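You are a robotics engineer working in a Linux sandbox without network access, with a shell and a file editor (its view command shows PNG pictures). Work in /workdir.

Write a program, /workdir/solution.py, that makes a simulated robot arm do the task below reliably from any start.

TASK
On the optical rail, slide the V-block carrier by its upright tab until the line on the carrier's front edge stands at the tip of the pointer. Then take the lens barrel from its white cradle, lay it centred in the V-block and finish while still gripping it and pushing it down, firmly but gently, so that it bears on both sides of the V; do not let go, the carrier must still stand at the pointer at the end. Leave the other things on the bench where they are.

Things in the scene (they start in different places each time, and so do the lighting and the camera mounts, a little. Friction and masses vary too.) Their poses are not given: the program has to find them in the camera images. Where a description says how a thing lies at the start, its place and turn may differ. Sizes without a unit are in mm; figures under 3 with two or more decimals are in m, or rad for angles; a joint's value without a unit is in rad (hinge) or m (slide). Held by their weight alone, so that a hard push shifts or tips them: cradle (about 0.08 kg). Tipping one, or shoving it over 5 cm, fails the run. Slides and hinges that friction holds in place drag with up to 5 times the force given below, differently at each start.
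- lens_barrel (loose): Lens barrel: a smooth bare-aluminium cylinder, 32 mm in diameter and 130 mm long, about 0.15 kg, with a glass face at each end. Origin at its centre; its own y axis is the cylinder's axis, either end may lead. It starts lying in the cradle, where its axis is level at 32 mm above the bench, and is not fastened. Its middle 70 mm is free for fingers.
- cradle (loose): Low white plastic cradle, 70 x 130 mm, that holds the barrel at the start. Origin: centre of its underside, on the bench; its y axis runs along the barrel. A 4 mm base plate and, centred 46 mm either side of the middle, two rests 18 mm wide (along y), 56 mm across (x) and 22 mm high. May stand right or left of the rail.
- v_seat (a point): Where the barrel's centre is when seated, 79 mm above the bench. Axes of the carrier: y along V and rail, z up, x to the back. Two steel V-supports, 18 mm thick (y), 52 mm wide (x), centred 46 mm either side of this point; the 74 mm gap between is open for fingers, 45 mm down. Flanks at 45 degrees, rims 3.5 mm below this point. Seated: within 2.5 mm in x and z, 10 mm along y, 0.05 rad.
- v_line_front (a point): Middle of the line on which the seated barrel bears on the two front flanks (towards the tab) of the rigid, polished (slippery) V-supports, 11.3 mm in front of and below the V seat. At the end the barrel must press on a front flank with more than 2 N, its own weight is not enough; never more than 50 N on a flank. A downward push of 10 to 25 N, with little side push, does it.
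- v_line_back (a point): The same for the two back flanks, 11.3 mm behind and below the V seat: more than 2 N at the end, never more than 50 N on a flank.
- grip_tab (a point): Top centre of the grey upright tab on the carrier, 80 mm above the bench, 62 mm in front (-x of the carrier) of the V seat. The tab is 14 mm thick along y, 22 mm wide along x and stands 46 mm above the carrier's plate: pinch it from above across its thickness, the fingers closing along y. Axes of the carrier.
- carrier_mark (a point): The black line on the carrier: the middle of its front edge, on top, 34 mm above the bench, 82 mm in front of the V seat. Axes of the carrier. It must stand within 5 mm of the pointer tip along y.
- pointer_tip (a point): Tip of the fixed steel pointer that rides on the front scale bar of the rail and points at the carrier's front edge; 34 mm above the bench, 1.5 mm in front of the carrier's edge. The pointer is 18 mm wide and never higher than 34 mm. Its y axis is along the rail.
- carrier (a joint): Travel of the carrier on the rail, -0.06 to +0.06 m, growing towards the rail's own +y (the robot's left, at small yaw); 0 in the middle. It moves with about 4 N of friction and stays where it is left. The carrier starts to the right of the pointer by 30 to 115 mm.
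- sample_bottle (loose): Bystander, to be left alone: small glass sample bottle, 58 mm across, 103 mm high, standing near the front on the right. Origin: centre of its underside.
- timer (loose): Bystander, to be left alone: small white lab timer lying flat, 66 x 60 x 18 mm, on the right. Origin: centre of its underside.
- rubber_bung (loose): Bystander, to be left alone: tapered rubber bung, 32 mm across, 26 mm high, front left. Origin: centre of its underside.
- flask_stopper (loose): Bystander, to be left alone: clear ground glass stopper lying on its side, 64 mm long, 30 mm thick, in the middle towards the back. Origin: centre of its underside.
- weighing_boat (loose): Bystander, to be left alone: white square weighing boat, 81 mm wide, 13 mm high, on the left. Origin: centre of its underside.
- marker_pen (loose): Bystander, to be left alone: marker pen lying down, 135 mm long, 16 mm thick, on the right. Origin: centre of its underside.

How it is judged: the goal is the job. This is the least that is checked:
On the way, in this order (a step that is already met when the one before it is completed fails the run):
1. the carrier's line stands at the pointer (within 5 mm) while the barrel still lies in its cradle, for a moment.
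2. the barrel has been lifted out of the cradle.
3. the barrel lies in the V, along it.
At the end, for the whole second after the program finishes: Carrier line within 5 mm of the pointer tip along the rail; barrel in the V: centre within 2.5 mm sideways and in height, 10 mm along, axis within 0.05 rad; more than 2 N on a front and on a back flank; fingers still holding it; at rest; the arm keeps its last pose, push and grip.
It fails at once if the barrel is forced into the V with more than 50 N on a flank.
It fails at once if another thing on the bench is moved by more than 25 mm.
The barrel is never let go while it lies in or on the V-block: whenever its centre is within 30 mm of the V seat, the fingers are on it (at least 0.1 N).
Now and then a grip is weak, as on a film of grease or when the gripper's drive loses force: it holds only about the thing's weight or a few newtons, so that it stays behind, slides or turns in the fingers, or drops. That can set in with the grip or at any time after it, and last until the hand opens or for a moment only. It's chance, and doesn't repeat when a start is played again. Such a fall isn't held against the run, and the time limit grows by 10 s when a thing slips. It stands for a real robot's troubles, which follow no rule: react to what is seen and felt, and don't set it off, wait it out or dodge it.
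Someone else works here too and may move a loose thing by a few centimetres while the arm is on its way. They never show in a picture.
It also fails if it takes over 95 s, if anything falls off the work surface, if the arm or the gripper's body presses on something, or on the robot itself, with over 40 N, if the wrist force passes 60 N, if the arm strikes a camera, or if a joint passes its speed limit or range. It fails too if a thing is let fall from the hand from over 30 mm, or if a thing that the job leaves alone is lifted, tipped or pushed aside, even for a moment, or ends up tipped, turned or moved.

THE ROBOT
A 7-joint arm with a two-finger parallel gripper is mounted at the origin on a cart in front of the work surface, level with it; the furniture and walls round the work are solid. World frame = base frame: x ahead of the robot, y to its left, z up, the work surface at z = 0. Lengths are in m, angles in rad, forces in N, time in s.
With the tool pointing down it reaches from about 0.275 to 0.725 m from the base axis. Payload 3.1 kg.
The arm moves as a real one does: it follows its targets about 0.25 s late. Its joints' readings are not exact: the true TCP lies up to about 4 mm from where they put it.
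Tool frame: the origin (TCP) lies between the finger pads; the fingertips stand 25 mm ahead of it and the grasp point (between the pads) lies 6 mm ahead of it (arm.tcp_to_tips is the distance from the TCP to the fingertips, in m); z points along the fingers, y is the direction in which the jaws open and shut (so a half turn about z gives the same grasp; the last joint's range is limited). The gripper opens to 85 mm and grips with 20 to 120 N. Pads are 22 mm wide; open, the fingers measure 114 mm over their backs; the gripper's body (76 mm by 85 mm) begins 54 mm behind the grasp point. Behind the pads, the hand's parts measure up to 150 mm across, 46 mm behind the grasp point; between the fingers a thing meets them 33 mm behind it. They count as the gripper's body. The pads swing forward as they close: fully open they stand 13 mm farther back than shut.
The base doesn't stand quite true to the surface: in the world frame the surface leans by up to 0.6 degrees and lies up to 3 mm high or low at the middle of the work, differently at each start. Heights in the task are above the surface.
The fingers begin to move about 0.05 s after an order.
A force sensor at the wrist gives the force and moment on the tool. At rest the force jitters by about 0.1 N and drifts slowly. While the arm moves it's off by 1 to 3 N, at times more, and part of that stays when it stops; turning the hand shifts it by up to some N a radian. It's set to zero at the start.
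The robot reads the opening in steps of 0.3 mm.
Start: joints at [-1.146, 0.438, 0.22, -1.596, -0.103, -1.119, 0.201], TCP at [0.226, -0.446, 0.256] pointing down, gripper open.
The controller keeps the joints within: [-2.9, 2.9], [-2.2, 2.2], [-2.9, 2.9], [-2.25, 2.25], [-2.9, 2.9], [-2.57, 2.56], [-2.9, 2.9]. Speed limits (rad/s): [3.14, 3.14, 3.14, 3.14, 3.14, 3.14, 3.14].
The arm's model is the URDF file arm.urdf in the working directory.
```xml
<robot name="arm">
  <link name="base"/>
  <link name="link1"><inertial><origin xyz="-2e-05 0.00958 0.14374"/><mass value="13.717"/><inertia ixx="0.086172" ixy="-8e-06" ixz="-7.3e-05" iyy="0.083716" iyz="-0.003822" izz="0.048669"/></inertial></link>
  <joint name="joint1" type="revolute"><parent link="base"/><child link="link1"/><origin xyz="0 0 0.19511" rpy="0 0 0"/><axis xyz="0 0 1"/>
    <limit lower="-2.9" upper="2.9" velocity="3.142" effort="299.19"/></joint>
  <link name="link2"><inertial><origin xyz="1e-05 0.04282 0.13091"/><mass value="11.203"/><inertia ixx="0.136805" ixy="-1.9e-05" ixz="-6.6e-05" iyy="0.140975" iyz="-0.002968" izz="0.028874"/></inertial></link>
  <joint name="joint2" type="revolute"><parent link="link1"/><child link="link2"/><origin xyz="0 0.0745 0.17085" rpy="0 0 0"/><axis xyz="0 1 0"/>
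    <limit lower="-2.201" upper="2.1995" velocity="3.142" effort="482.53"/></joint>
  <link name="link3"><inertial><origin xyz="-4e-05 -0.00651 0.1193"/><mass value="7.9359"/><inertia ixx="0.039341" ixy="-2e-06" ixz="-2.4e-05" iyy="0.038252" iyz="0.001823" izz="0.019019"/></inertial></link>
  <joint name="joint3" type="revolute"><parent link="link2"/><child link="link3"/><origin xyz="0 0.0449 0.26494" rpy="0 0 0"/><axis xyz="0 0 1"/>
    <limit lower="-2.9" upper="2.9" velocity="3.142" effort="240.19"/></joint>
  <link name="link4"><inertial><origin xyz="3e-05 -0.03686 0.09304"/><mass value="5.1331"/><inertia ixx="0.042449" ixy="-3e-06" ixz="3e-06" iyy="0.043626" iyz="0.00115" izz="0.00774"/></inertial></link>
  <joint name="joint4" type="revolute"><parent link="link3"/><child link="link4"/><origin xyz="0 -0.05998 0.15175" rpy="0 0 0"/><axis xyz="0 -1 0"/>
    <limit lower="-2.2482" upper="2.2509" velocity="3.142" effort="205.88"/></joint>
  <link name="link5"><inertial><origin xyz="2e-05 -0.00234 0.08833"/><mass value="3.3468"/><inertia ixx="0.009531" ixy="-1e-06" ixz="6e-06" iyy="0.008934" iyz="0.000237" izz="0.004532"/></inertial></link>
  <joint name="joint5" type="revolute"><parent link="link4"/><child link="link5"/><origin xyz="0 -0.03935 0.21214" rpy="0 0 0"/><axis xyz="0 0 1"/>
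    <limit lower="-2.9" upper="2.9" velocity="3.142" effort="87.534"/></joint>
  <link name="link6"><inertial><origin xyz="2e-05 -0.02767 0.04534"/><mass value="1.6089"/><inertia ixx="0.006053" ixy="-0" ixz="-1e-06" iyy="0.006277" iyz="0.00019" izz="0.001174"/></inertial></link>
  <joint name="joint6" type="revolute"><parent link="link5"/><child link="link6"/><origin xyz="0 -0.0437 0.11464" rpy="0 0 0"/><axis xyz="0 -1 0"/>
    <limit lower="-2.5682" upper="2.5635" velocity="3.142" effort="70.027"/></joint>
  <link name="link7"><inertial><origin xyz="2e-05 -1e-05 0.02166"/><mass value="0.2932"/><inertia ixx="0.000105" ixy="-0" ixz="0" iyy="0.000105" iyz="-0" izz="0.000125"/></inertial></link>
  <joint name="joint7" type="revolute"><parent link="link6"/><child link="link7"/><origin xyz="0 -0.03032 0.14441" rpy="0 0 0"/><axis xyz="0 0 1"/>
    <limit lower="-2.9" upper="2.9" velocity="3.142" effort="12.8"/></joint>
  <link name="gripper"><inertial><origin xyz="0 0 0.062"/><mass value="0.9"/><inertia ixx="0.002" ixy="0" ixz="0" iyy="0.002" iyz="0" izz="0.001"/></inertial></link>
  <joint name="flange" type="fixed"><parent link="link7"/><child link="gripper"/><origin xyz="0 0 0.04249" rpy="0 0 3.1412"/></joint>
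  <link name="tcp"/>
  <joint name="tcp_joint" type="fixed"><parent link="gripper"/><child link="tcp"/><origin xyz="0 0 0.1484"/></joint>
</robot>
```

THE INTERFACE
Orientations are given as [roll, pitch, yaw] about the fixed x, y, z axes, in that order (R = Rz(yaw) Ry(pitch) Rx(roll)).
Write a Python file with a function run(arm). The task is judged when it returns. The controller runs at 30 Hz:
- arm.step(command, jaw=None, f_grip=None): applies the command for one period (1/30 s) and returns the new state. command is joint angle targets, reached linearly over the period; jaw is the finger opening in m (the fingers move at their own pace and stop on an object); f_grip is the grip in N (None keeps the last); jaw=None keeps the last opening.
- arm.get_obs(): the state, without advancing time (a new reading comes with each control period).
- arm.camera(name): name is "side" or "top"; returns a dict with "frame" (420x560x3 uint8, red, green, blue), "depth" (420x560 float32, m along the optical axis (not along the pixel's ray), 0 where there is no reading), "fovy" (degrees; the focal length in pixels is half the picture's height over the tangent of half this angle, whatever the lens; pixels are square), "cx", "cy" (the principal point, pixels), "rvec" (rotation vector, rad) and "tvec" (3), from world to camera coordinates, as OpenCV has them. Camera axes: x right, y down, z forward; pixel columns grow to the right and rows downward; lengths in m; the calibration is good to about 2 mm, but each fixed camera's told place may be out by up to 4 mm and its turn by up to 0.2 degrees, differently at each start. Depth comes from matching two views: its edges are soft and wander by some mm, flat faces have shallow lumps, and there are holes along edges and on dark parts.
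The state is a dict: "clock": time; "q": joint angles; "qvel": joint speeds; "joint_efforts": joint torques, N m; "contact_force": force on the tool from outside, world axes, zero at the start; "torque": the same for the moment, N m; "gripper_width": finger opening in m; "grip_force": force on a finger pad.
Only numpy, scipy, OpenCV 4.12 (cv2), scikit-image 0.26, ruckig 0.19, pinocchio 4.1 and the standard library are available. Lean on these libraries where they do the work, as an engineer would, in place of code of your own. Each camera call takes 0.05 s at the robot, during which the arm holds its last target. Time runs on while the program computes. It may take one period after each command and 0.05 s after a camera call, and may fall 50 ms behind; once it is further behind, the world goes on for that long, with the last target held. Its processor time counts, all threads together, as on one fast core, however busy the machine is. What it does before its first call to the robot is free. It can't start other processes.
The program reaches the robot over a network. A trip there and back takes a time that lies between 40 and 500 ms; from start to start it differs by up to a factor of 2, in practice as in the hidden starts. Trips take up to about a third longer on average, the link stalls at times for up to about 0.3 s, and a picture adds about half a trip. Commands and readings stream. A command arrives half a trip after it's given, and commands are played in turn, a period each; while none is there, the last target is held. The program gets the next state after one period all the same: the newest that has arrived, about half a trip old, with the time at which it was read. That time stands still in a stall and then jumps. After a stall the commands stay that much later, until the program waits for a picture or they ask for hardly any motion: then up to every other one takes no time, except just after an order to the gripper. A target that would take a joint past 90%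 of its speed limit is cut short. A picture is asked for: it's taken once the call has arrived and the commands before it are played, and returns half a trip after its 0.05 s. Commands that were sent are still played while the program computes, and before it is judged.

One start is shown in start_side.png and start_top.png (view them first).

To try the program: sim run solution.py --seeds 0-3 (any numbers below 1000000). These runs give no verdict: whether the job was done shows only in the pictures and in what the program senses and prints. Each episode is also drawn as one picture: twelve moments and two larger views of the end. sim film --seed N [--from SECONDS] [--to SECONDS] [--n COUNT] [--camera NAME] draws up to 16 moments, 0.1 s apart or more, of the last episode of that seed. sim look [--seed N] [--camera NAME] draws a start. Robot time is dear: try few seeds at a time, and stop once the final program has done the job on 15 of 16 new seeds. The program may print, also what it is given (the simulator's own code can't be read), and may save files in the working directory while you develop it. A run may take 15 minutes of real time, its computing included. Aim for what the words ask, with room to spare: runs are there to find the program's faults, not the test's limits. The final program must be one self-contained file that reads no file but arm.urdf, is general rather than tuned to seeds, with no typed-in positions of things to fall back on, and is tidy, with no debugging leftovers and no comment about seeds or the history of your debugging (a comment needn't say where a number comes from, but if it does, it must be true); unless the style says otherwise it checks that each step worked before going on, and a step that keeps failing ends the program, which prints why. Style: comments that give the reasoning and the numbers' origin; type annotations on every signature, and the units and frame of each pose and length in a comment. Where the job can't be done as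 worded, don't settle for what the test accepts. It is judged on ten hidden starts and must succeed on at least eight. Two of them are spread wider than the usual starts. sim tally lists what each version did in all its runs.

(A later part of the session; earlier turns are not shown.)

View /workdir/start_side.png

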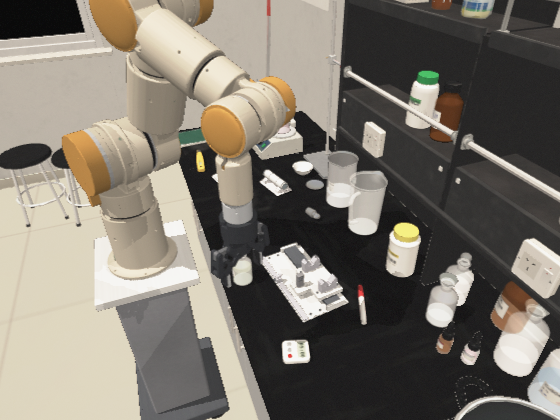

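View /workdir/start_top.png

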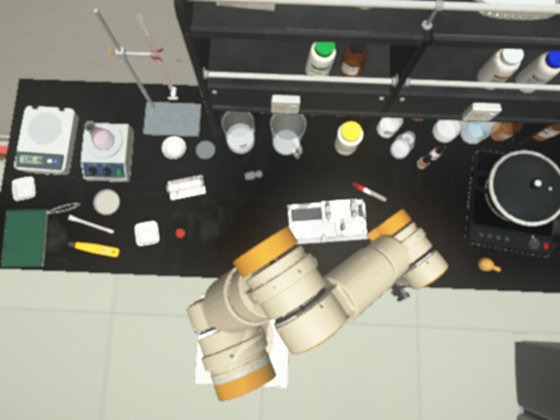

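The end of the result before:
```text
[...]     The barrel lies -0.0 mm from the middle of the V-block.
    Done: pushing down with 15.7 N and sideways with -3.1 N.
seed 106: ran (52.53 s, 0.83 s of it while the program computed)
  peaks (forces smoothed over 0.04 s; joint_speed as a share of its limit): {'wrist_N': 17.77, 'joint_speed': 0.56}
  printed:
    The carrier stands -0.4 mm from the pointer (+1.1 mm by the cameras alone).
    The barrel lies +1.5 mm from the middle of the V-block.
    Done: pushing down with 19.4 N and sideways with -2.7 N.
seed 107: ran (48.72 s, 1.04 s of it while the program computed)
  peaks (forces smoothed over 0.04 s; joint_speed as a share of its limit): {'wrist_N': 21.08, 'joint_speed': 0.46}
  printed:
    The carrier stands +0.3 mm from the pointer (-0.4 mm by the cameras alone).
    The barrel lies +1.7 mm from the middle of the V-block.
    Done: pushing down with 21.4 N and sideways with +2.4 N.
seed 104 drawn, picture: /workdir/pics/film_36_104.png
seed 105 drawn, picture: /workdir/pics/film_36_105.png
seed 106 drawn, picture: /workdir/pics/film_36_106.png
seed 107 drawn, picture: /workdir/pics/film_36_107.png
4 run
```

```bash
cd /workdir; sim run solution.py --seeds 108-111
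```

```text
seed 108: ran (49.28 s, 1.06 s of it while the program computed)
  peaks (forces smoothed over 0.04 s; joint_speed as a share of its limit): {'wrist_N': 20.82, 'joint_speed': 0.47}
  printed:
    The carrier stands +1.6 mm from the pointer (+1.4 mm by the cameras alone).
    The barrel lies +3.6 mm from the middle of the V-block.
    Done: pushing down with 21.5 N and sideways with -4.2 N.
seed 109: ran (53.97 s, 0.92 s of it while the program computed)
  peaks (forces smoothed over 0.04 s; joint_speed as a share of its limit): {'wrist_N': 16.42, 'joint_speed': 0.63}
  printed:
    The carrier stands -0.7 mm from the pointer (-1.3 mm by the cameras alone).
    The grip is weak; gripping again.
    The barrel lies -3.1 mm from the middle of the V-block.
    Done: pushing down with 18.1 N and sideways with -0.4 N.
seed 110: ran (48.14 s, 0.96 s of it while the program computed)
  peaks (forces smoothed over 0.04 s; joint_speed as a share of its limit): {'wrist_N': 19.68, 'joint_speed': 0.54}
  printed:
    The pointer could not be felt; going by the camera.
    The carrier stands +0.1 mm from the pointer (+0.1 mm by the cameras alone).
    The barrel's end is not to be seen; it is centred by reckoning.
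    Done: pushing down with 21.3 N and sideways with -2.7 N.
seed 111: ran (47.53 s, 1.12 s of it while the program computed)
  peaks (forces smoothed over 0.04 s; joint_speed as a share of its limit): {'wrist_N': 15.02, 'joint_speed': 0.46}
  printed:
    The carrier stands +1.3 mm from the pointer (+1.6 mm by the cameras alone).
    The barrel lies -3.3 mm from the middle of the V-block.
    Done: pushing down with 16.1 N and sideways with +2.7 N.
seed 108 drawn, picture: /workdir/pics/film_40_108.png
seed 109 drawn, picture: /workdir/pics/film_40_109.png
seed 110 drawn, picture: /workdir/pics/film_40_110.png
seed 111 drawn, picture: /workdir/pics/film_40_111.png
4 run
```

View /workdir/pics/film_40_110.png

```bash
cd /workdir; sim film --seed 110 --from 5 --to 20 --n 16
```

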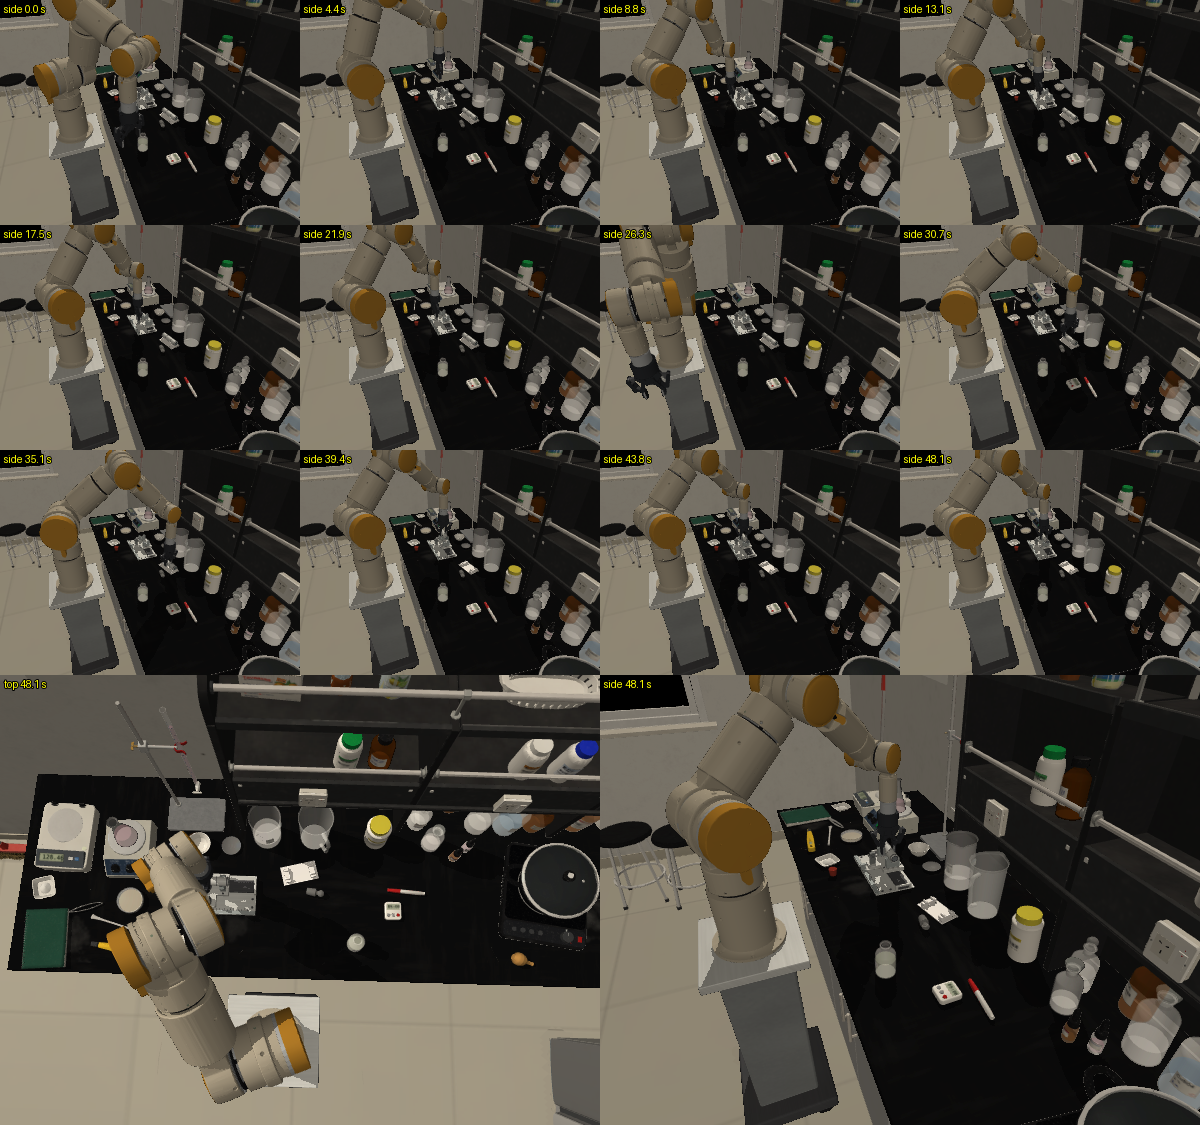

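```text
picture: /workdir/pics/part_2_110.png
```

```bash
cd /workdir/dev; cat sol.py rec.py > x.py; cd ..; sim run dev/x.py --seeds 110; cat dev/plot.py
```

```text
seed 110: ran (48.09 s, 0.97 s of it while the program computed)
  peaks (forces smoothed over 0.04 s; joint_speed as a share of its limit): {'wrist_N': 15.56, 'joint_speed': 0.54}
  printed:
    The pointer could not be felt; going by the camera.
    The carrier stands +0.1 mm from the pointer (+0.1 mm by the cameras alone).
    The barrel's end is not to be seen; it is centred by reckoning.
    Done: pushing down with 17.3 N and sideways with +1.2 N.
    data/r755837.pkl
seed 110 drawn, picture: /workdir/pics/film_41_110.png
1 run
import sys,pickle,numpy as np,pinocchio as pin
np.set_printoptions(precision=2,suppress=True,linewidth=200,floatmode='fixed')
m=pin.buildModelFromUrdf('/workdir/arm.urdf');d=m.createData()
def fk(q): pin.framesForwardKinematics(m,d,q);return d.oMf[m.getFrameId('tcp')].translation*1000
log,_=pickle.load(open(sys.argv[1],'rb'));a,b,s=map(int,sys.argv[2:5])
for i in range(a,min(b,len(log)),s):
    q,j,g,o=log[i];print(i,f"{o['clock']:.2f}",fk(q),fk(o['q'])-fk(q),f"j{j*1000:.1f} w{o['gripper_width']*1000:.1f} g{o['grip_force']:.1f}",o['contact_force'],o['torque'])
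```

```bash
cd /workdir; python dev/plot.py data/r755837.pkl 170 380 3; cat dev/pics.py
```

```text
170 6.47 [428.71 234.85  65.00] [0.28 0.59 0.94] j50.0 w50.0 g0.0 [0.91 5.01 0.29] [-0.17  0.06  0.08]
173 6.58 [428.71 234.85  65.00] [0.12 0.52 0.51] j50.0 w50.0 g0.0 [0.80 4.82 0.14] [-0.15  0.04  0.10]
176 6.67 [428.71 234.85  65.00] [0.02 0.48 0.30] j50.0 w50.0 g0.0 [ 0.89  4.93 -0.06] [-0.17  0.03  0.08]
179 6.78 [428.71 234.85  64.22] [-0.05  0.44  0.94] j50.0 w50.0 g0.0 [0.88 4.86 0.03] [-0.15  0.05  0.09]
182 6.88 [428.71 234.85  63.04] [-0.10  0.42  2.03] j50.0 w50.0 g0.0 [0.92 4.97 0.13] [-0.15  0.05  0.09]
185 6.97 [428.71 234.85  61.87] [-0.05  0.46  2.99] j50.0 w50.0 g0.0 [0.91 5.01 0.07] [-0.16  0.04  0.07]
188 7.08 [428.71 234.85  60.70] [-0.10  0.45  3.35] j50.0 w50.0 g0.0 [ 0.91  4.86 -0.21] [-0.15  0.04  0.09]
191 7.17 [428.71 234.85  59.52] [-0.17  0.43  3.67] j50.0 w50.0 g0.0 [ 0.91  4.91 -0.11] [-0.16  0.05  0.09]
194 7.28 [428.71 234.85  58.35] [-0.21  0.44  3.66] j50.0 w50.0 g0.0 [0.57 4.51 0.04] [-0.15  0.05  0.07]
197 7.38 [428.71 234.85  57.17] [-0.23  0.47  3.71] j50.0 w50.0 g0.0 [ 0.63  4.87 -0.09] [-0.14  0.05  0.09]
200 7.48 [428.71 234.85  56.00] [-0.24  0.50  3.64] j50.0 w50.0 g0.0 [ 1.21  5.17 -0.23] [-0.16  0.05  0.08]
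203 7.58 [428.71 234.85  54.83] [-0.25  0.53  3.75] j50.0 w50.0 g0.0 [0.68 4.64 0.44] [-0.16  0.04  0.08]
206 7.68 [428.71 234.85  53.65] [-0.26  0.57  3.67] j50.0 w50.0 g0.0 [0.67 4.78 0.21] [-0.16  0.04  0.08]
209 7.78 [428.71 234.85  52.48] [-0.27  0.59  3.77] j50.0 w50.0 g0.0 [ 0.84  4.77 -0.07] [-0.16  0.04  0.09]
212 7.88 [428.71 234.85  51.30] [-0.29  0.63  3.68] j50.0 w50.0 g0.0 [ 1.00  5.03 -0.06] [-0.15  0.03  0.09]
215 7.98 [428.71 234.85  50.13] [-0.30  0.66  3.68] j50.0 w50.0 g0.0 [0.88 4.79 0.12] [-0.16  0.04  0.09]
218 8.07 [428.71 234.85  48.96] [-0.32  0.69  3.78] j50.0 w50.0 g0.0 [1.06 4.72 0.28] [-0.18  0.06  0.10]
221 8.18 [428.71 234.85  47.78] [-0.34  0.72  3.68] j50.0 w50.0 g0.0 [0.95 4.91 0.26] [-0.16  0.04  0.09]
224 8.28 [428.71 234.85  47.00] [-0.36  0.75  3.39] j50.0 w50.0 g0.0 [0.93 4.75 0.08] [-0.16  0.04  0.08]
227 8.37 [428.71 234.85  47.00] [-0.25  0.60  2.32] j50.0 w50.0 g0.0 [ 0.80  4.85 -0.46] [-0.15  0.05  0.09]
230 8.48 [428.71 234.85  47.00] [-0.16  0.25  1.03] j50.0 w50.0 g0.0 [0.02 5.22 0.32] [-0.15  0.04  0.10]
233 8.58 [428.71 234.85  47.00] [-0.13  0.15  0.44] j50.0 w50.0 g0.0 [ 0.80  4.91 -0.34] [-0.17  0.04  0.08]
236 8.68 [428.71 234.85  47.00] [-0.06  0.19  0.22] j50.0 w50.0 g0.0 [ 0.69  4.96 -0.27] [-0.15  0.04  0.09]
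239 8.78 [428.71 234.85  47.00] [-0.03  0.21  0.14] j49.4 w50.0 g0.0 [0.84 5.07 0.01] [-0.15  0.05  0.09]
242 8.88 [428.71 234.85  47.00] [-0.03  0.21  0.08] j47.6 w50.0 g0.0 [ 0.81  4.94 -0.14] [-0.17  0.05  0.08]
245 8.97 [428.71 234.85  47.00] [-0.04  0.21  0.04] j45.8 w48.4 g0.1 [0.72 5.02 0.08] [-0.13  0.06  0.08]
248 9.08 [428.71 234.85  47.00] [0.10 1.03 0.12] j50.0 w46.6 g1.4 [-0.49  7.94  1.74] [0.50 0.38 0.14]
251 9.18 [428.71 234.85  47.00] [0.20 1.80 0.21] j50.0 w44.7 g3.4 [-2.18 11.84  5.08] [1.39 0.67 0.20]
254 9.28 [428.75 235.56  47.09] [ 0.24 -1.28 -0.15] j50.0 w50.0 g0.0 [ 1.08  4.74 -0.44] [-0.16  0.02  0.09]
257 9.38 [428.75 235.56  47.09] [ 0.23 -0.90 -0.02] j50.0 w50.0 g0.0 [0.94 5.26 0.34] [-0.12  0.03  0.10]
260 9.47 [428.75 235.51  47.47] [ 0.24 -0.96 -0.37] j50.0 w50.0 g0.0 [ 1.19  5.11 -0.06] [-0.13  0.05  0.08]
263 9.57 [428.74 235.34  48.60] [ 0.23 -1.06 -1.59] j50.0 w50.0 g0.0 [ 1.02  4.55 -0.08] [-0.17  0.05  0.08]
266 9.68 [428.73 235.18  49.73] [ 0.01 -0.73 -2.92] j50.0 w50.0 g0.0 [ 0.52  5.09 -0.09] [-0.15  0.06  0.09]
269 9.78 [428.72 235.02  50.87] [ 0.17 -0.64 -3.96] j50.0 w50.0 g0.0 [ 0.84  4.83 -0.19] [-0.17  0.03  0.08]
272 9.88 [428.71 234.85  52.00] [-0.13 -0.64 -5.06] j50.0 w50.0 g1.0 [ 1.64  6.93 -1.41] [ 0.25 -0.15  0.06]
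275 9.97 [428.50 234.17  47.02] [-0.07 -0.00  0.03] j50.0 w50.0 g1.9 [ 4.51  8.73 -1.68] [ 0.63 -0.68  0.03]
278 10.07 [428.50 234.17  48.72] [-0.92 -0.05 -0.86] j50.0 w50.0 g2.5 [ 3.22 10.19 -4.16] [ 0.81 -0.39  0.06]
281 10.18 [428.50 234.17  57.58] [-1.03 -0.05 -9.38] j50.0 w50.0 g2.7 [ 0.90 10.15 -0.27] [0.98 0.07 0.10]
284 10.28 [428.50 234.17  73.87] [ -1.04  -0.05 -25.66] j50.0 w50.0 g2.7 [ 1.26 10.42 -1.18] [0.95 0.01 0.10]
287 10.38 [428.50 234.17  93.15] [ -1.36  -0.15 -43.74] j50.0 w50.0 g3.6 [ 2.40 11.77 -7.71] [ 1.19 -0.33  0.06]
290 10.48 [428.50 234.17 109.44] [ -3.33  -3.06 -51.99] j50.0 w50.0 g1.6 [-2.22  3.19 -3.59] [0.10 0.20 0.09]
293 10.58 [428.50 234.17 118.30] [ -2.21  -2.69 -46.08] j50.0 w50.0 g0.0 [ 0.73  4.77 -0.02] [-0.13  0.07  0.08]
296 10.67 [428.50 234.17 120.00] [ -0.76  -2.77 -33.95] j50.0 w50.0 g0.0 [0.72 4.75 0.12] [-0.18  0.03  0.08]
299 10.78 [429.52 232.59 119.92] [ -1.11  -0.50 -17.50] j50.0 w50.0 g0.0 [1.20 4.89 0.67] [-0.12  0.05  0.08]
302 10.88 [434.73 224.49 119.51] [-5.94  7.65 -9.00] j50.0 w50.0 g0.0 [0.45 4.88 0.69] [-0.16  0.04  0.09]
305 10.98 [444.03 210.02 118.78] [-15.26  22.39  -3.35] j50.0 w50.0 g0.0 [0.87 4.83 0.37] [-0.16  0.03  0.08]
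308 11.07 [454.56 193.66 117.95] [-25.19  38.20  -0.76] j50.0 w50.0 g0.0 [0.68 6.43 0.30] [-0.06  0.10  0.09]
311 11.18 [462.72 180.96 117.31] [-28.36  43.38   0.76] j50.0 w50.0 g0.0 [ 0.15  5.60 -0.48] [-0.11  0.08  0.07]
314 11.28 [466.35 175.33 117.03] [-22.99  36.90   2.58] j50.0 w50.0 g0.0 [0.63 5.67 0.07] [-0.13  0.04  0.08]
317 11.38 [466.67 174.82 117.00] [-12.71  22.70   4.03] j50.0 w50.0 g0.0 [ 0.72  5.42 -0.13] [-0.17  0.02  0.09]
320 11.38 [466.67 174.82 117.00] [-12.71  22.70   4.03] j50.0 w50.0 g0.0 [ 0.72  5.42 -0.13] [-0.17  0.02  0.09]
323 11.57 [466.67 174.82 117.00] [-3.09  5.20  1.46] j50.0 w50.0 g0.0 [ 0.74  4.48 -0.53] [-0.20  0.04  0.08]
326 11.68 [466.67 174.82 117.00] [-1.63  2.31  0.66] j50.0 w50.0 g0.0 [ 1.10  4.17 -0.17] [-0.17  0.04  0.09]
329 11.77 [466.67 174.82 117.00] [-1.04  1.59  0.38] j50.0 w50.0 g0.0 [ 1.13  4.69 -0.29] [-0.16  0.04  0.08]
332 11.88 [466.67 174.82 117.00] [-0.73  1.29  0.20] j50.0 w50.0 g0.0 [ 1.00  5.02 -0.05] [-0.17  0.05  0.08]
335 11.97 [466.67 174.82 117.00] [-0.57  0.92  0.09] j50.0 w50.0 g0.0 [0.63 4.77 0.07] [-0.16  0.04  0.09]
338 12.08 [466.67 174.82 117.00] [-0.45  0.64  0.01] j50.0 w50.0 g0.0 [0.86 4.78 0.33] [-0.15  0.04  0.08]
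341 12.18 [466.67 174.82 117.00] [-0.37  0.48 -0.03] j50.0 w50.0 g0.0 [ 0.81  4.93 -0.18] [-0.17  0.04  0.08]
344 12.28 [466.67 174.82 115.33] [-0.32  0.35  1.62] j50.0 w50.0 g0.0 [ 0.84  4.88 -0.01] [-0.15  0.04  0.08]
347 12.37 [466.67 174.82 112.83] [-0.11  0.15  4.16] j50.0 w50.0 g0.0 [ 1.00  4.88 -0.13] [-0.18  0.05  0.07]
350 12.47 [466.67 174.82 110.33] [-0.13 -0.02  6.34] j50.0 w50.0 g0.0 [ 0.83  4.88 -0.05] [-0.16  0.04  0.09]
353 12.58 [466.67 174.82 107.83] [-0.48 -0.53  7.50] j50.0 w50.0 g0.0 [0.42 4.81 0.46] [-0.17  0.06  0.09]
356 12.68 [466.67 174.82 105.33] [0.89 0.22 8.25] j50.0 w50.0 g0.0 [1.17 5.07 0.06] [-0.15  0.05  0.08]
359 12.78 [466.67 174.82 102.83] [1.66 0.63 8.84] j50.0 w50.0 g0.0 [ 1.49  4.84 -0.02] [-0.14  0.02  0.07]
362 12.87 [466.67 174.82 100.33] [0.85 0.31 8.69] j50.0 w50.0 g0.0 [ 0.62  5.50 -0.12] [-0.16  0.05  0.10]
365 12.98 [466.67 174.82  97.83] [0.34 0.12 8.04] j50.0 w50.0 g0.0 [ 0.97  5.27 -0.06] [-0.16  0.03  0.09]
368 13.07 [466.67 174.82  95.33] [0.28 0.10 8.22] j50.0 w50.0 g0.0 [1.24 4.49 0.08] [-0.16  0.04  0.09]
371 13.18 [466.67 174.82  92.83] [0.18 0.08 7.97] j50.0 w50.0 g0.0 [0.85 4.87 0.58] [-0.16  0.03  0.08]
374 13.28 [466.67 174.82  90.33] [0.12 0.06 8.14] j50.0 w50.0 g0.0 [ 0.34  4.62 -0.09] [-0.15  0.04  0.07]
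377 13.37 [466.67 174.82  87.83] [0.09 0.05 8.33] j50.0 w50.0 g0.0 [ 0.49  4.79 -0.42] [-0.16  0.03  0.07]
import sys;from util import *;from fit import tile
import pinocchio as pin
m=pin.buildModelFromUrdf('/workdir/arm.urdf');d=m.createData()
def fk(q): pin.framesForwardKinematics(m,d,q);return d.oMf[m.getFrameId('tcp')].translation.copy()
T=[]
for f in sys.argv[2:]:
    log,pics=pickle.load(open(f,'rb'))
    for n,i,c in pics:
        p=fk(log[i-1][3]['q'])
        if p[0]<.2 or n!='side': continue
        u,v=proj(c,p).astype(int);T.append(up(c['frame'][...,::-1],(u-45,v-35,u+45,v+45),7))
cv2.imwrite('/tmp/a.png',tile(T,int(sys.argv[1])))
```

```bash
cd /workdir/dev; ls; ls data | head -80; cat util.py; cat > /tmp/v.py <<'E'
import sys; sys.path.insert(0,'/workdir/dev')
import pickle
from sol import *
log,pics=pickle.load(open(sys.argv[1],'rb'))
P=[Picture(n,c) for n,i,c in pics]
rt,rs=locate_rail(P[0],P[1]);print(rt,rs)
T=[]
for k,(n,i,c) in enumerate(pics):
    p=P[k]
    if k in (0,1,2,3,len(pics)-1):
        r=rt if n=='top' else rs
        u,v=p.project(apply(rail_frame(r),(-.04,0.02,0.03))).astype(int)
        im=c['frame'][v-35:v+35,u-45:u+45,::-1]
        im=cv2.resize(im,None,fx=7,fy=7,interpolation=cv2.INTER_CUBIC).copy()
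        q=(p.project(apply(rail_frame(r),(-.098,r[4],.034)))-(u-45,v-35)+.5)*7
        cv2.circle(im,tuple(q.astype(int)),3,(0,0,255),-1)
        T.append(im)
T.append(T[0]*0)
cv2.imwrite('/tmp/a.png',np.vstack([np.hstack(T[:2]),np.hstack(T[2:4]),np.hstack(T[4:6])]))
E
OMP_NUM_THREADS=1 python /tmp/v.py data/r755837.pkl
```

View /tmp/a.png

```text
an.py
cal.pkl
cal.py
cal0.pkl
e1.py
f_behind.py
f_bench.py
f_rail.py
f_weakV.py
fault.py
fit.py
kin.py
p1_vision.py
p2_robot.py
p3_task.py
pics.py
pj.py
plot.py
probe0.py
probe1.py
rec.py
sol.py
t1.py
t2.py
t3.py
t4.py
t5.py
t6.py
util.py
x.py
z.py
z2.py
import numpy as np, cv2, pickle
def cloud(c):
    D=c['depth'];h,w=D.shape;f=h/2/np.tan(np.radians(c['fovy'])/2)
    u,v=np.meshgrid(np.arange(w),np.arange(h))
    P=np.stack([(u-c['cx'])/f*D,(v-c['cy'])/f*D,D],-1)
    R=cv2.Rodrigues(np.array(c['rvec']))[0]
    W=(P-c['tvec'])@R
    W[D==0]=np.nan
    return W
def hmap(W,lo=-.01,hi=.1):
    z=W[...,2];im=cv2.applyColorMap((np.clip((np.nan_to_num(z)-lo)/(hi-lo),0,1)*255).astype(np.uint8),cv2.COLORMAP_TURBO);im[np.isnan(z)]=0
    return im
def up(im,b,s): return cv2.resize(im[b[1]:b[3],b[0]:b[2]],None,fx=s,fy=s,interpolation=cv2.INTER_NEAREST)
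def load(s): return pickle.load(open(f'/workdir/data/s{s}.pkl','rb'))
def proj(c,P):
    f=210/np.tan(np.radians(c['fovy'])/2);R=cv2.Rodrigues(np.array(c['rvec']))[0]
    X=np.asarray(P)@R.T+c['tvec'];return X[...,:2]/X[...,2:]*f+[c['cx'],c['cy']]
def railrect(c,z=0.008):
    g=c['frame'].mean(2);m=(g>130).astype(np.uint8);m=cv2.morphologyEx(m,cv2.MORPH_CLOSE,np.ones((3,3)))
    cs,_=cv2.findContours(m,cv2.RETR_EXTERNAL,cv2.CHAIN_APPROX_NONE)
    f=210/np.tan(np.radians(c['fovy'])/2);R=cv2.Rodrigues(np.array(c['rvec']))[0];C=-R.T@c['tvec']
    best=None
    for k in cs:
        p=k[:,0].astype(float);r=np.c_[(p-[c['cx'],c['cy']])/f,np.ones(len(p))]@R
        W=C+r*((z-C[2])/r[:,2:]);(x,y),(a,b),t=cv2.minAreaRect((W[:,:2]*1000).astype(np.float32))
        if a>b:a,b,t=b,a,t+90
        e=abs(a-156)+abs(b-289)+1000*(abs(y)>450 or x>700)
        if best is None or e<best[0]:best=(e,x/1000,y/1000,np.radians((t+90)%180-90),a,b)
    return best[1:]
ls: cannot access 'data': No such file or directory
Traceback (most recent call last):
  File "/tmp/v.py", line 4, in <module>
    log,pics=pickle.load(open(sys.argv[1],'rb'))
                         ~~~~^^^^^^^^^^^^^^^^^^
FileNotFoundError: [Errno 2] No such file or directory: 'data/r755837.pkl'
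```

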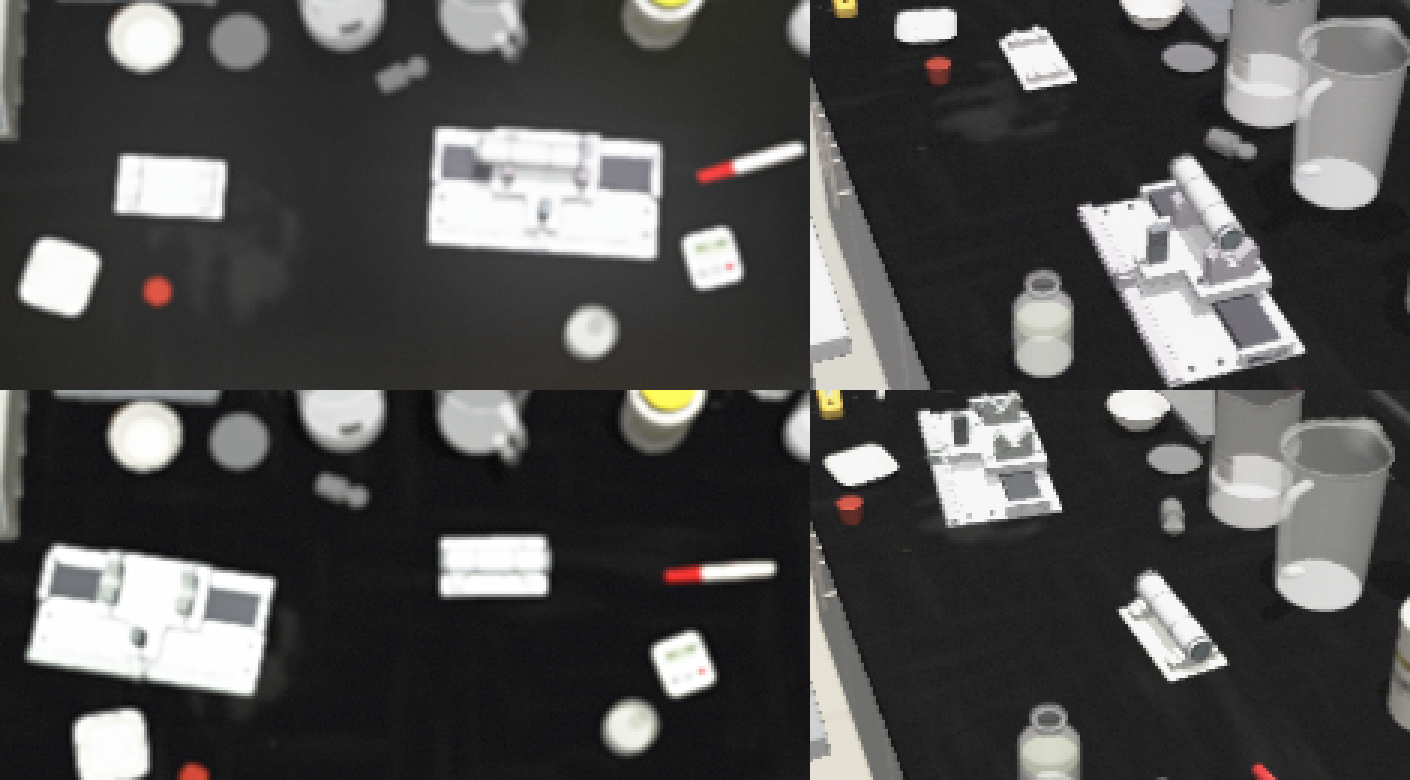

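```bash
cd /workdir; ls -t data | head -70; OMP_NUM_THREADS=1 python /tmp/v.py data/r755837.pkl
```

View /tmp/a.png

```text
r755837.pkl
r495198.pkl
r4761040.pkl
r3298859.pkl
r9074327.pkl
r9884690.pkl
r2459551.pkl
r6553382.pkl
r8436256.pkl
r8789591.pkl
r1798462.pkl
r2201674.pkl
r6842236.pkl
r1682379.pkl
r1705722.pkl
r7560168.pkl
r6959884.pkl
r6164408.pkl
r8650808.pkl
r3604211.pkl
s7.pkl
s5.pkl
s6.pkl
s4.pkl
s1.pkl
s0.pkl
s3.pkl
s2.pkl
p0.pkl
[ 0.52581155  0.21768884 -0.00063138 -0.04186915  0.01813657] [ 0.53138601  0.21505915 -0.00181373 -0.04220291  0.01813657]
```

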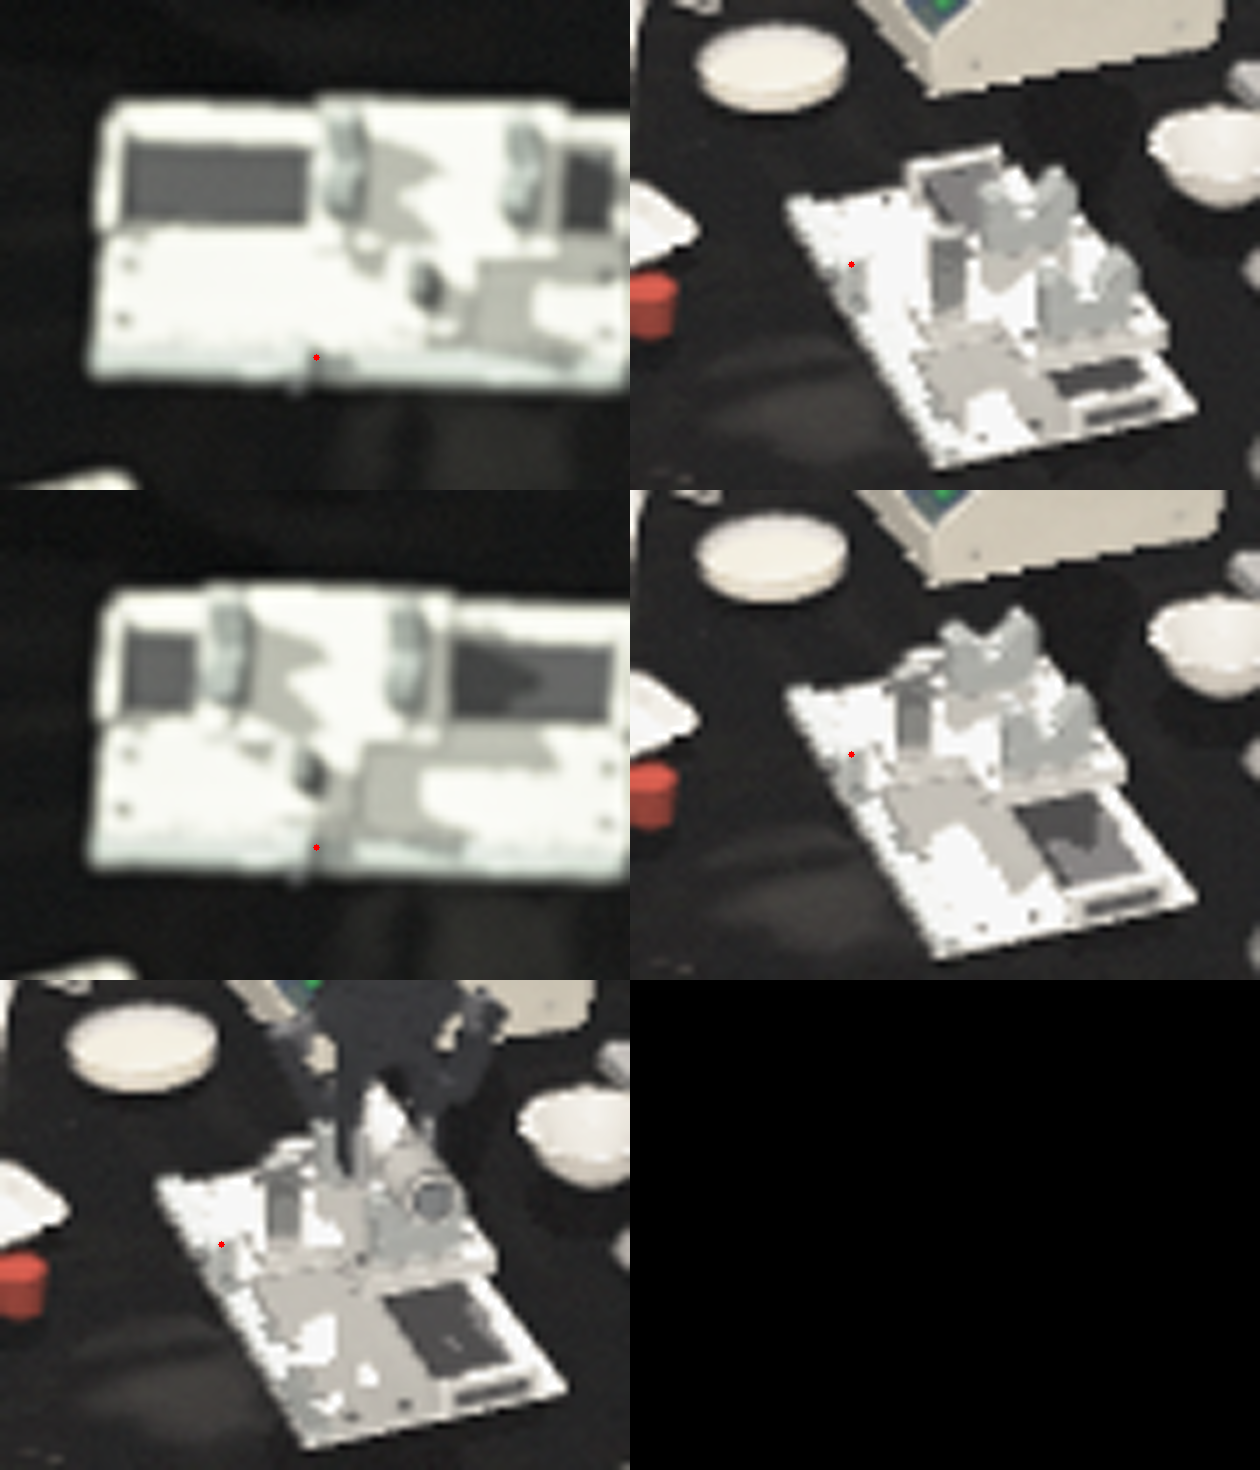

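```bash
cd /workdir; cat > /tmp/b.py <<'E'
import sys,glob,os; sys.path.insert(0,'/workdir/dev')
import pickle
from sol import *
out=[]
for f in sorted(glob.glob('data/r*.pkl'),key=os.path.getmtime):
    log,pics=pickle.load(open(f,'rb'))
    P=[Picture(n,c) for n,i,c in pics]
    tops=[p for p,(n,_,_) in zip(P,pics) if n=='top']
    if len(tops)<2 or pics[1][0]!='side': print(f,'skip');continue
    rt,rs=locate_rail(P[0],P[1])
    fit=ModelFit(tops[1],rail_scene,[rt]); r=fit.refine(fit.scan(rt,3,np.arange(-.06,.061,.006)),(0,0,0,.0012,0),8)
    print(f,(rt[:2]*1000).round(),'cam %.1f final carrier %.1f'%(rt[4]*1000,r[3]*1000),P[0].eye.round(2),P[1].eye.round(2))
    out.append((f,P[0],P[1],rt,rs,r[3]))
for i in range(8):
    d=pickle.load(open(f'data/s{i}.pkl','rb'))
    if i==0: print(type(d), d.keys() if hasattr(d,'keys') else len(d))
pickle.dump(out,open('/tmp/set.pkl','wb'))
E
OMP_NUM_THREADS=1 python /tmp/b.py
```

```text
data/r3604211.pkl [ 510. -281.] cam 43.8 final carrier 31.5 [ 0.15 -0.07  1.68] [ 0.05 -1.07  0.85]
data/r8650808.pkl [462. 220.] cam 42.4 final carrier 36.6 [ 0.17 -0.07  1.67] [ 0.08 -1.06  0.88]
data/r6164408.pkl [522. 192.] cam 37.2 final carrier 36.7 [ 0.13 -0.09  1.7 ] [ 0.08 -1.07  0.85]
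data/r6959884.pkl [571. 128.] cam 20.1 final carrier 20.0 [ 0.14 -0.08  1.69] [ 0.04 -1.07  0.86]
data/r7560168.pkl [ 598. -216.] cam 27.0 final carrier 30.1 [ 0.14 -0.09  1.69] [ 0.07 -1.07  0.86]
data/r1705722.pkl [ 523. -221.] cam 50.0 final carrier 48.9 [ 0.17 -0.07  1.67] [ 0.06 -1.05  0.88]
data/r1682379.pkl [ 533. -215.] cam 2.4 final carrier 2.8 [ 0.15 -0.09  1.7 ] [ 0.06 -1.07  0.88]
data/r6842236.pkl [562. 240.] cam 15.7 final carrier 26.8 [ 0.15 -0.07  1.67] [ 0.05 -1.09  0.84]
data/r2201674.pkl [ 534. -146.] cam 13.8 final carrier 12.5 [ 0.13 -0.06  1.69] [ 0.08 -1.05  0.87]
data/r1798462.pkl [504. 315.] cam 26.3 final carrier 27.4 [ 0.14 -0.07  1.69] [ 0.08 -1.08  0.87]
data/r8789591.pkl [ 570. -271.] cam 46.1 final carrier 45.9 [ 0.15 -0.08  1.7 ] [ 0.07 -1.05  0.85]
data/r8436256.pkl [562. 240.] cam 15.7 final carrier 17.1 [ 0.15 -0.07  1.67] [ 0.05 -1.09  0.84]
data/r6553382.pkl [545. 144.] cam -5.3 final carrier -62.4 [ 0.13 -0.07  1.66] [ 0.05 -1.06  0.85]
data/r2459551.pkl [ 510. -281.] cam 43.8 final carrier 44.2 [ 0.15 -0.07  1.68] [ 0.05 -1.07  0.85]
data/r9884690.pkl [545. 144.] cam -5.3 final carrier -0.7 [ 0.13 -0.07  1.66] [ 0.05 -1.06  0.85]
data/r9074327.pkl [ 533. -215.] cam 2.4 final carrier 2.7 [ 0.15 -0.09  1.7 ] [ 0.06 -1.07  0.88]
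data/r3298859.pkl [486. 275.] cam 0.9 final carrier 1.4 [ 0.12 -0.07  1.7 ] [ 0.07 -1.07  0.87]
data/r4761040.pkl [564. 126.] cam 15.7 final carrier 17.0 [ 0.16 -0.09  1.68] [ 0.08 -1.08  0.86]
data/r495198.pkl [ 533. -215.] cam 2.4 final carrier 2.7 [ 0.15 -0.09  1.7 ] [ 0.06 -1.07  0.88]
data/r755837.pkl [526. 218.] cam 18.1 final carrier 18.3 [ 0.12 -0.08  1.68] [ 0.06 -1.08  0.85]
<class 'dict'> dict_keys(['side', 'top', 'log'])
```

```bash
cd /workdir; cat > /tmp/c.py <<'E'
import sys; sys.path.insert(0,'/workdir/dev')
import pickle
from sol import *
S=pickle.load(open('/tmp/set.pkl','rb'))
truth={0:44,1:42,7:17,12:-.7,19:31}
rows=[]
for k,(f,top,side,rt,rs,c) in enumerate(S):
    if k in (11,12,13,15,18): continue
    t=truth.get(k,c*1000)/1000
    ys=np.arange(-.07,.1,.0005);xs=np.arange(-.08,-.118,-.0005)
    g=np.stack(np.meshgrid(xs,ys,[.008],indexing='ij'),-1)[:,:,0]
    r=[]
    for p,rr in ((top,rt),(side,rs)):
        im=p.sample(p.colour.mean(2),apply(rail_frame(rr),g))
        im=cv2.cvtColor(im.clip(0,255).astype(np.uint8),cv2.COLOR_GRAY2BGR)
        u=int((t+.07)/.0005);cv2.line(im,(u,0),(u,8),(0,0,255),2);r.append(im)
    rows.append(np.hstack(r))
cv2.imwrite('/tmp/a.png',cv2.resize(np.vstack(rows),None,fx=1.3,fy=1.3))
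E
OMP_NUM_THREADS=1 python /tmp/c.py
```

View /tmp/a.png

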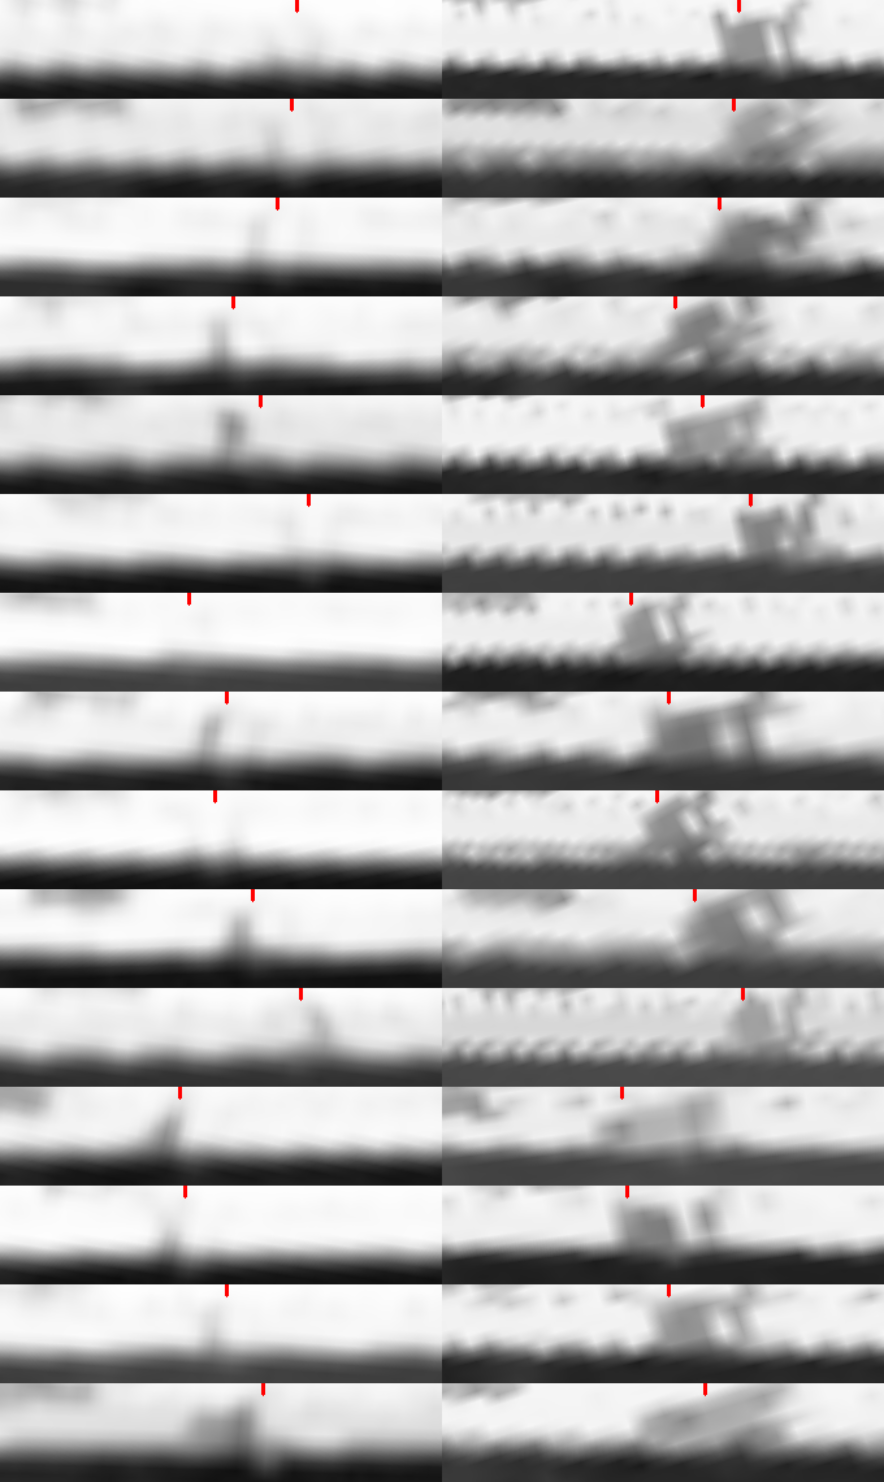

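```bash
cd /workdir; cat > /tmp/d.py <<'E'
import sys; sys.path.insert(0,'/workdir/dev')
import pickle
from sol import *
S=pickle.load(open('/tmp/set.pkl','rb'))
def so(side,seat,w):
    r,g,b=np.moveaxis(side.colour,-1,0)
    o=w*b+(1-w)*g
    tint=(o-r)/(o+r+40)
    blobs=cv2.GaussianBlur(tint,(0,0),1.8)-cv2.GaussianBlur(tint,(0,0),4.0)
    offs=np.arange(-.035,.0351,.0005)
    resp=side.sample(blobs,apply(seat,(offs-.065)[:,None]*Y))
    far=resp[np.abs(offs-offs[resp.argmax()])>.02].max()
    return f"{resp.max()*1e3:5.1f}/{far*1e3:5.1f} {np.average(offs,weights=np.maximum(resp-.7*resp.max(),1e-12))*1e3:+5.1f}"
for f,top,side,rt,rs,c in S:
    log,pics=pickle.load(open(f,'rb'))
    if pics[-1][0]!='side' or pics[-2][0]=='top': continue
    p=Picture('side',pics[-1][2]); seat=rail_frame(rs)@pose((0,c,SEAT_HEIGHT))
    print(f,' | '.join(so(p,seat,w) for w in (0,.5,1)))
E
OMP_NUM_THREADS=1 python /tmp/d.py
```

```text
data/r1682379.pkl  21.3/  0.3  +0.8 |  21.1/ -0.8  +0.7 |  21.0/ -1.5  +0.6
data/r6842236.pkl   8.5/  4.7  -3.2 |   7.2/  3.2  -2.1 |   6.1/  3.4  -0.3
data/r2201674.pkl   5.0/  1.2  +0.8 |   9.2/ -0.1  -0.1 |  13.5/ -1.5  -0.5
data/r1798462.pkl   9.1/  4.2  +0.7 |   9.1/  4.6  +0.6 |   9.1/  5.0  +0.5
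data/r8789591.pkl   7.1/  3.4  +0.2 |   6.1/  5.6  +6.9 |   7.9/  5.1 +33.1
data/r8436256.pkl   8.3/  4.3  -3.3 |   7.2/  4.1  -3.2 |   6.2/  4.0  -3.0
data/r6553382.pkl  -0.1/ -0.2  +0.0 |   1.0/  0.4 -34.1 |   2.5/  0.9 -34.0
data/r2459551.pkl  15.4/  0.6  -1.0 |  16.4/  1.2  -0.9 |  17.3/  1.8  -0.8
data/r9884690.pkl   1.4/  0.2  +7.9 |   2.0/  0.6  +4.8 |   2.6/  1.2  +2.9
data/r9074327.pkl  20.6/  1.0  -1.6 |  20.5/ -0.1  -1.8 |  20.4/ -0.6  -1.9
data/r3298859.pkl  12.5/  5.8  -2.2 |  13.7/  5.4  -1.4 |  15.0/  5.3  -0.7
data/r4761040.pkl   8.1/  2.7  +0.3 |   9.4/  2.1  +1.2 |  10.7/  2.4  +1.7
data/r495198.pkl  20.5/  1.2  -2.8 |  20.6/ -0.8  -2.9 |  20.7/ -1.6  -3.0
data/r755837.pkl   3.5/  3.1 -15.8 |   5.8/  2.7  -6.5 |   8.3/  2.3  -5.7
```

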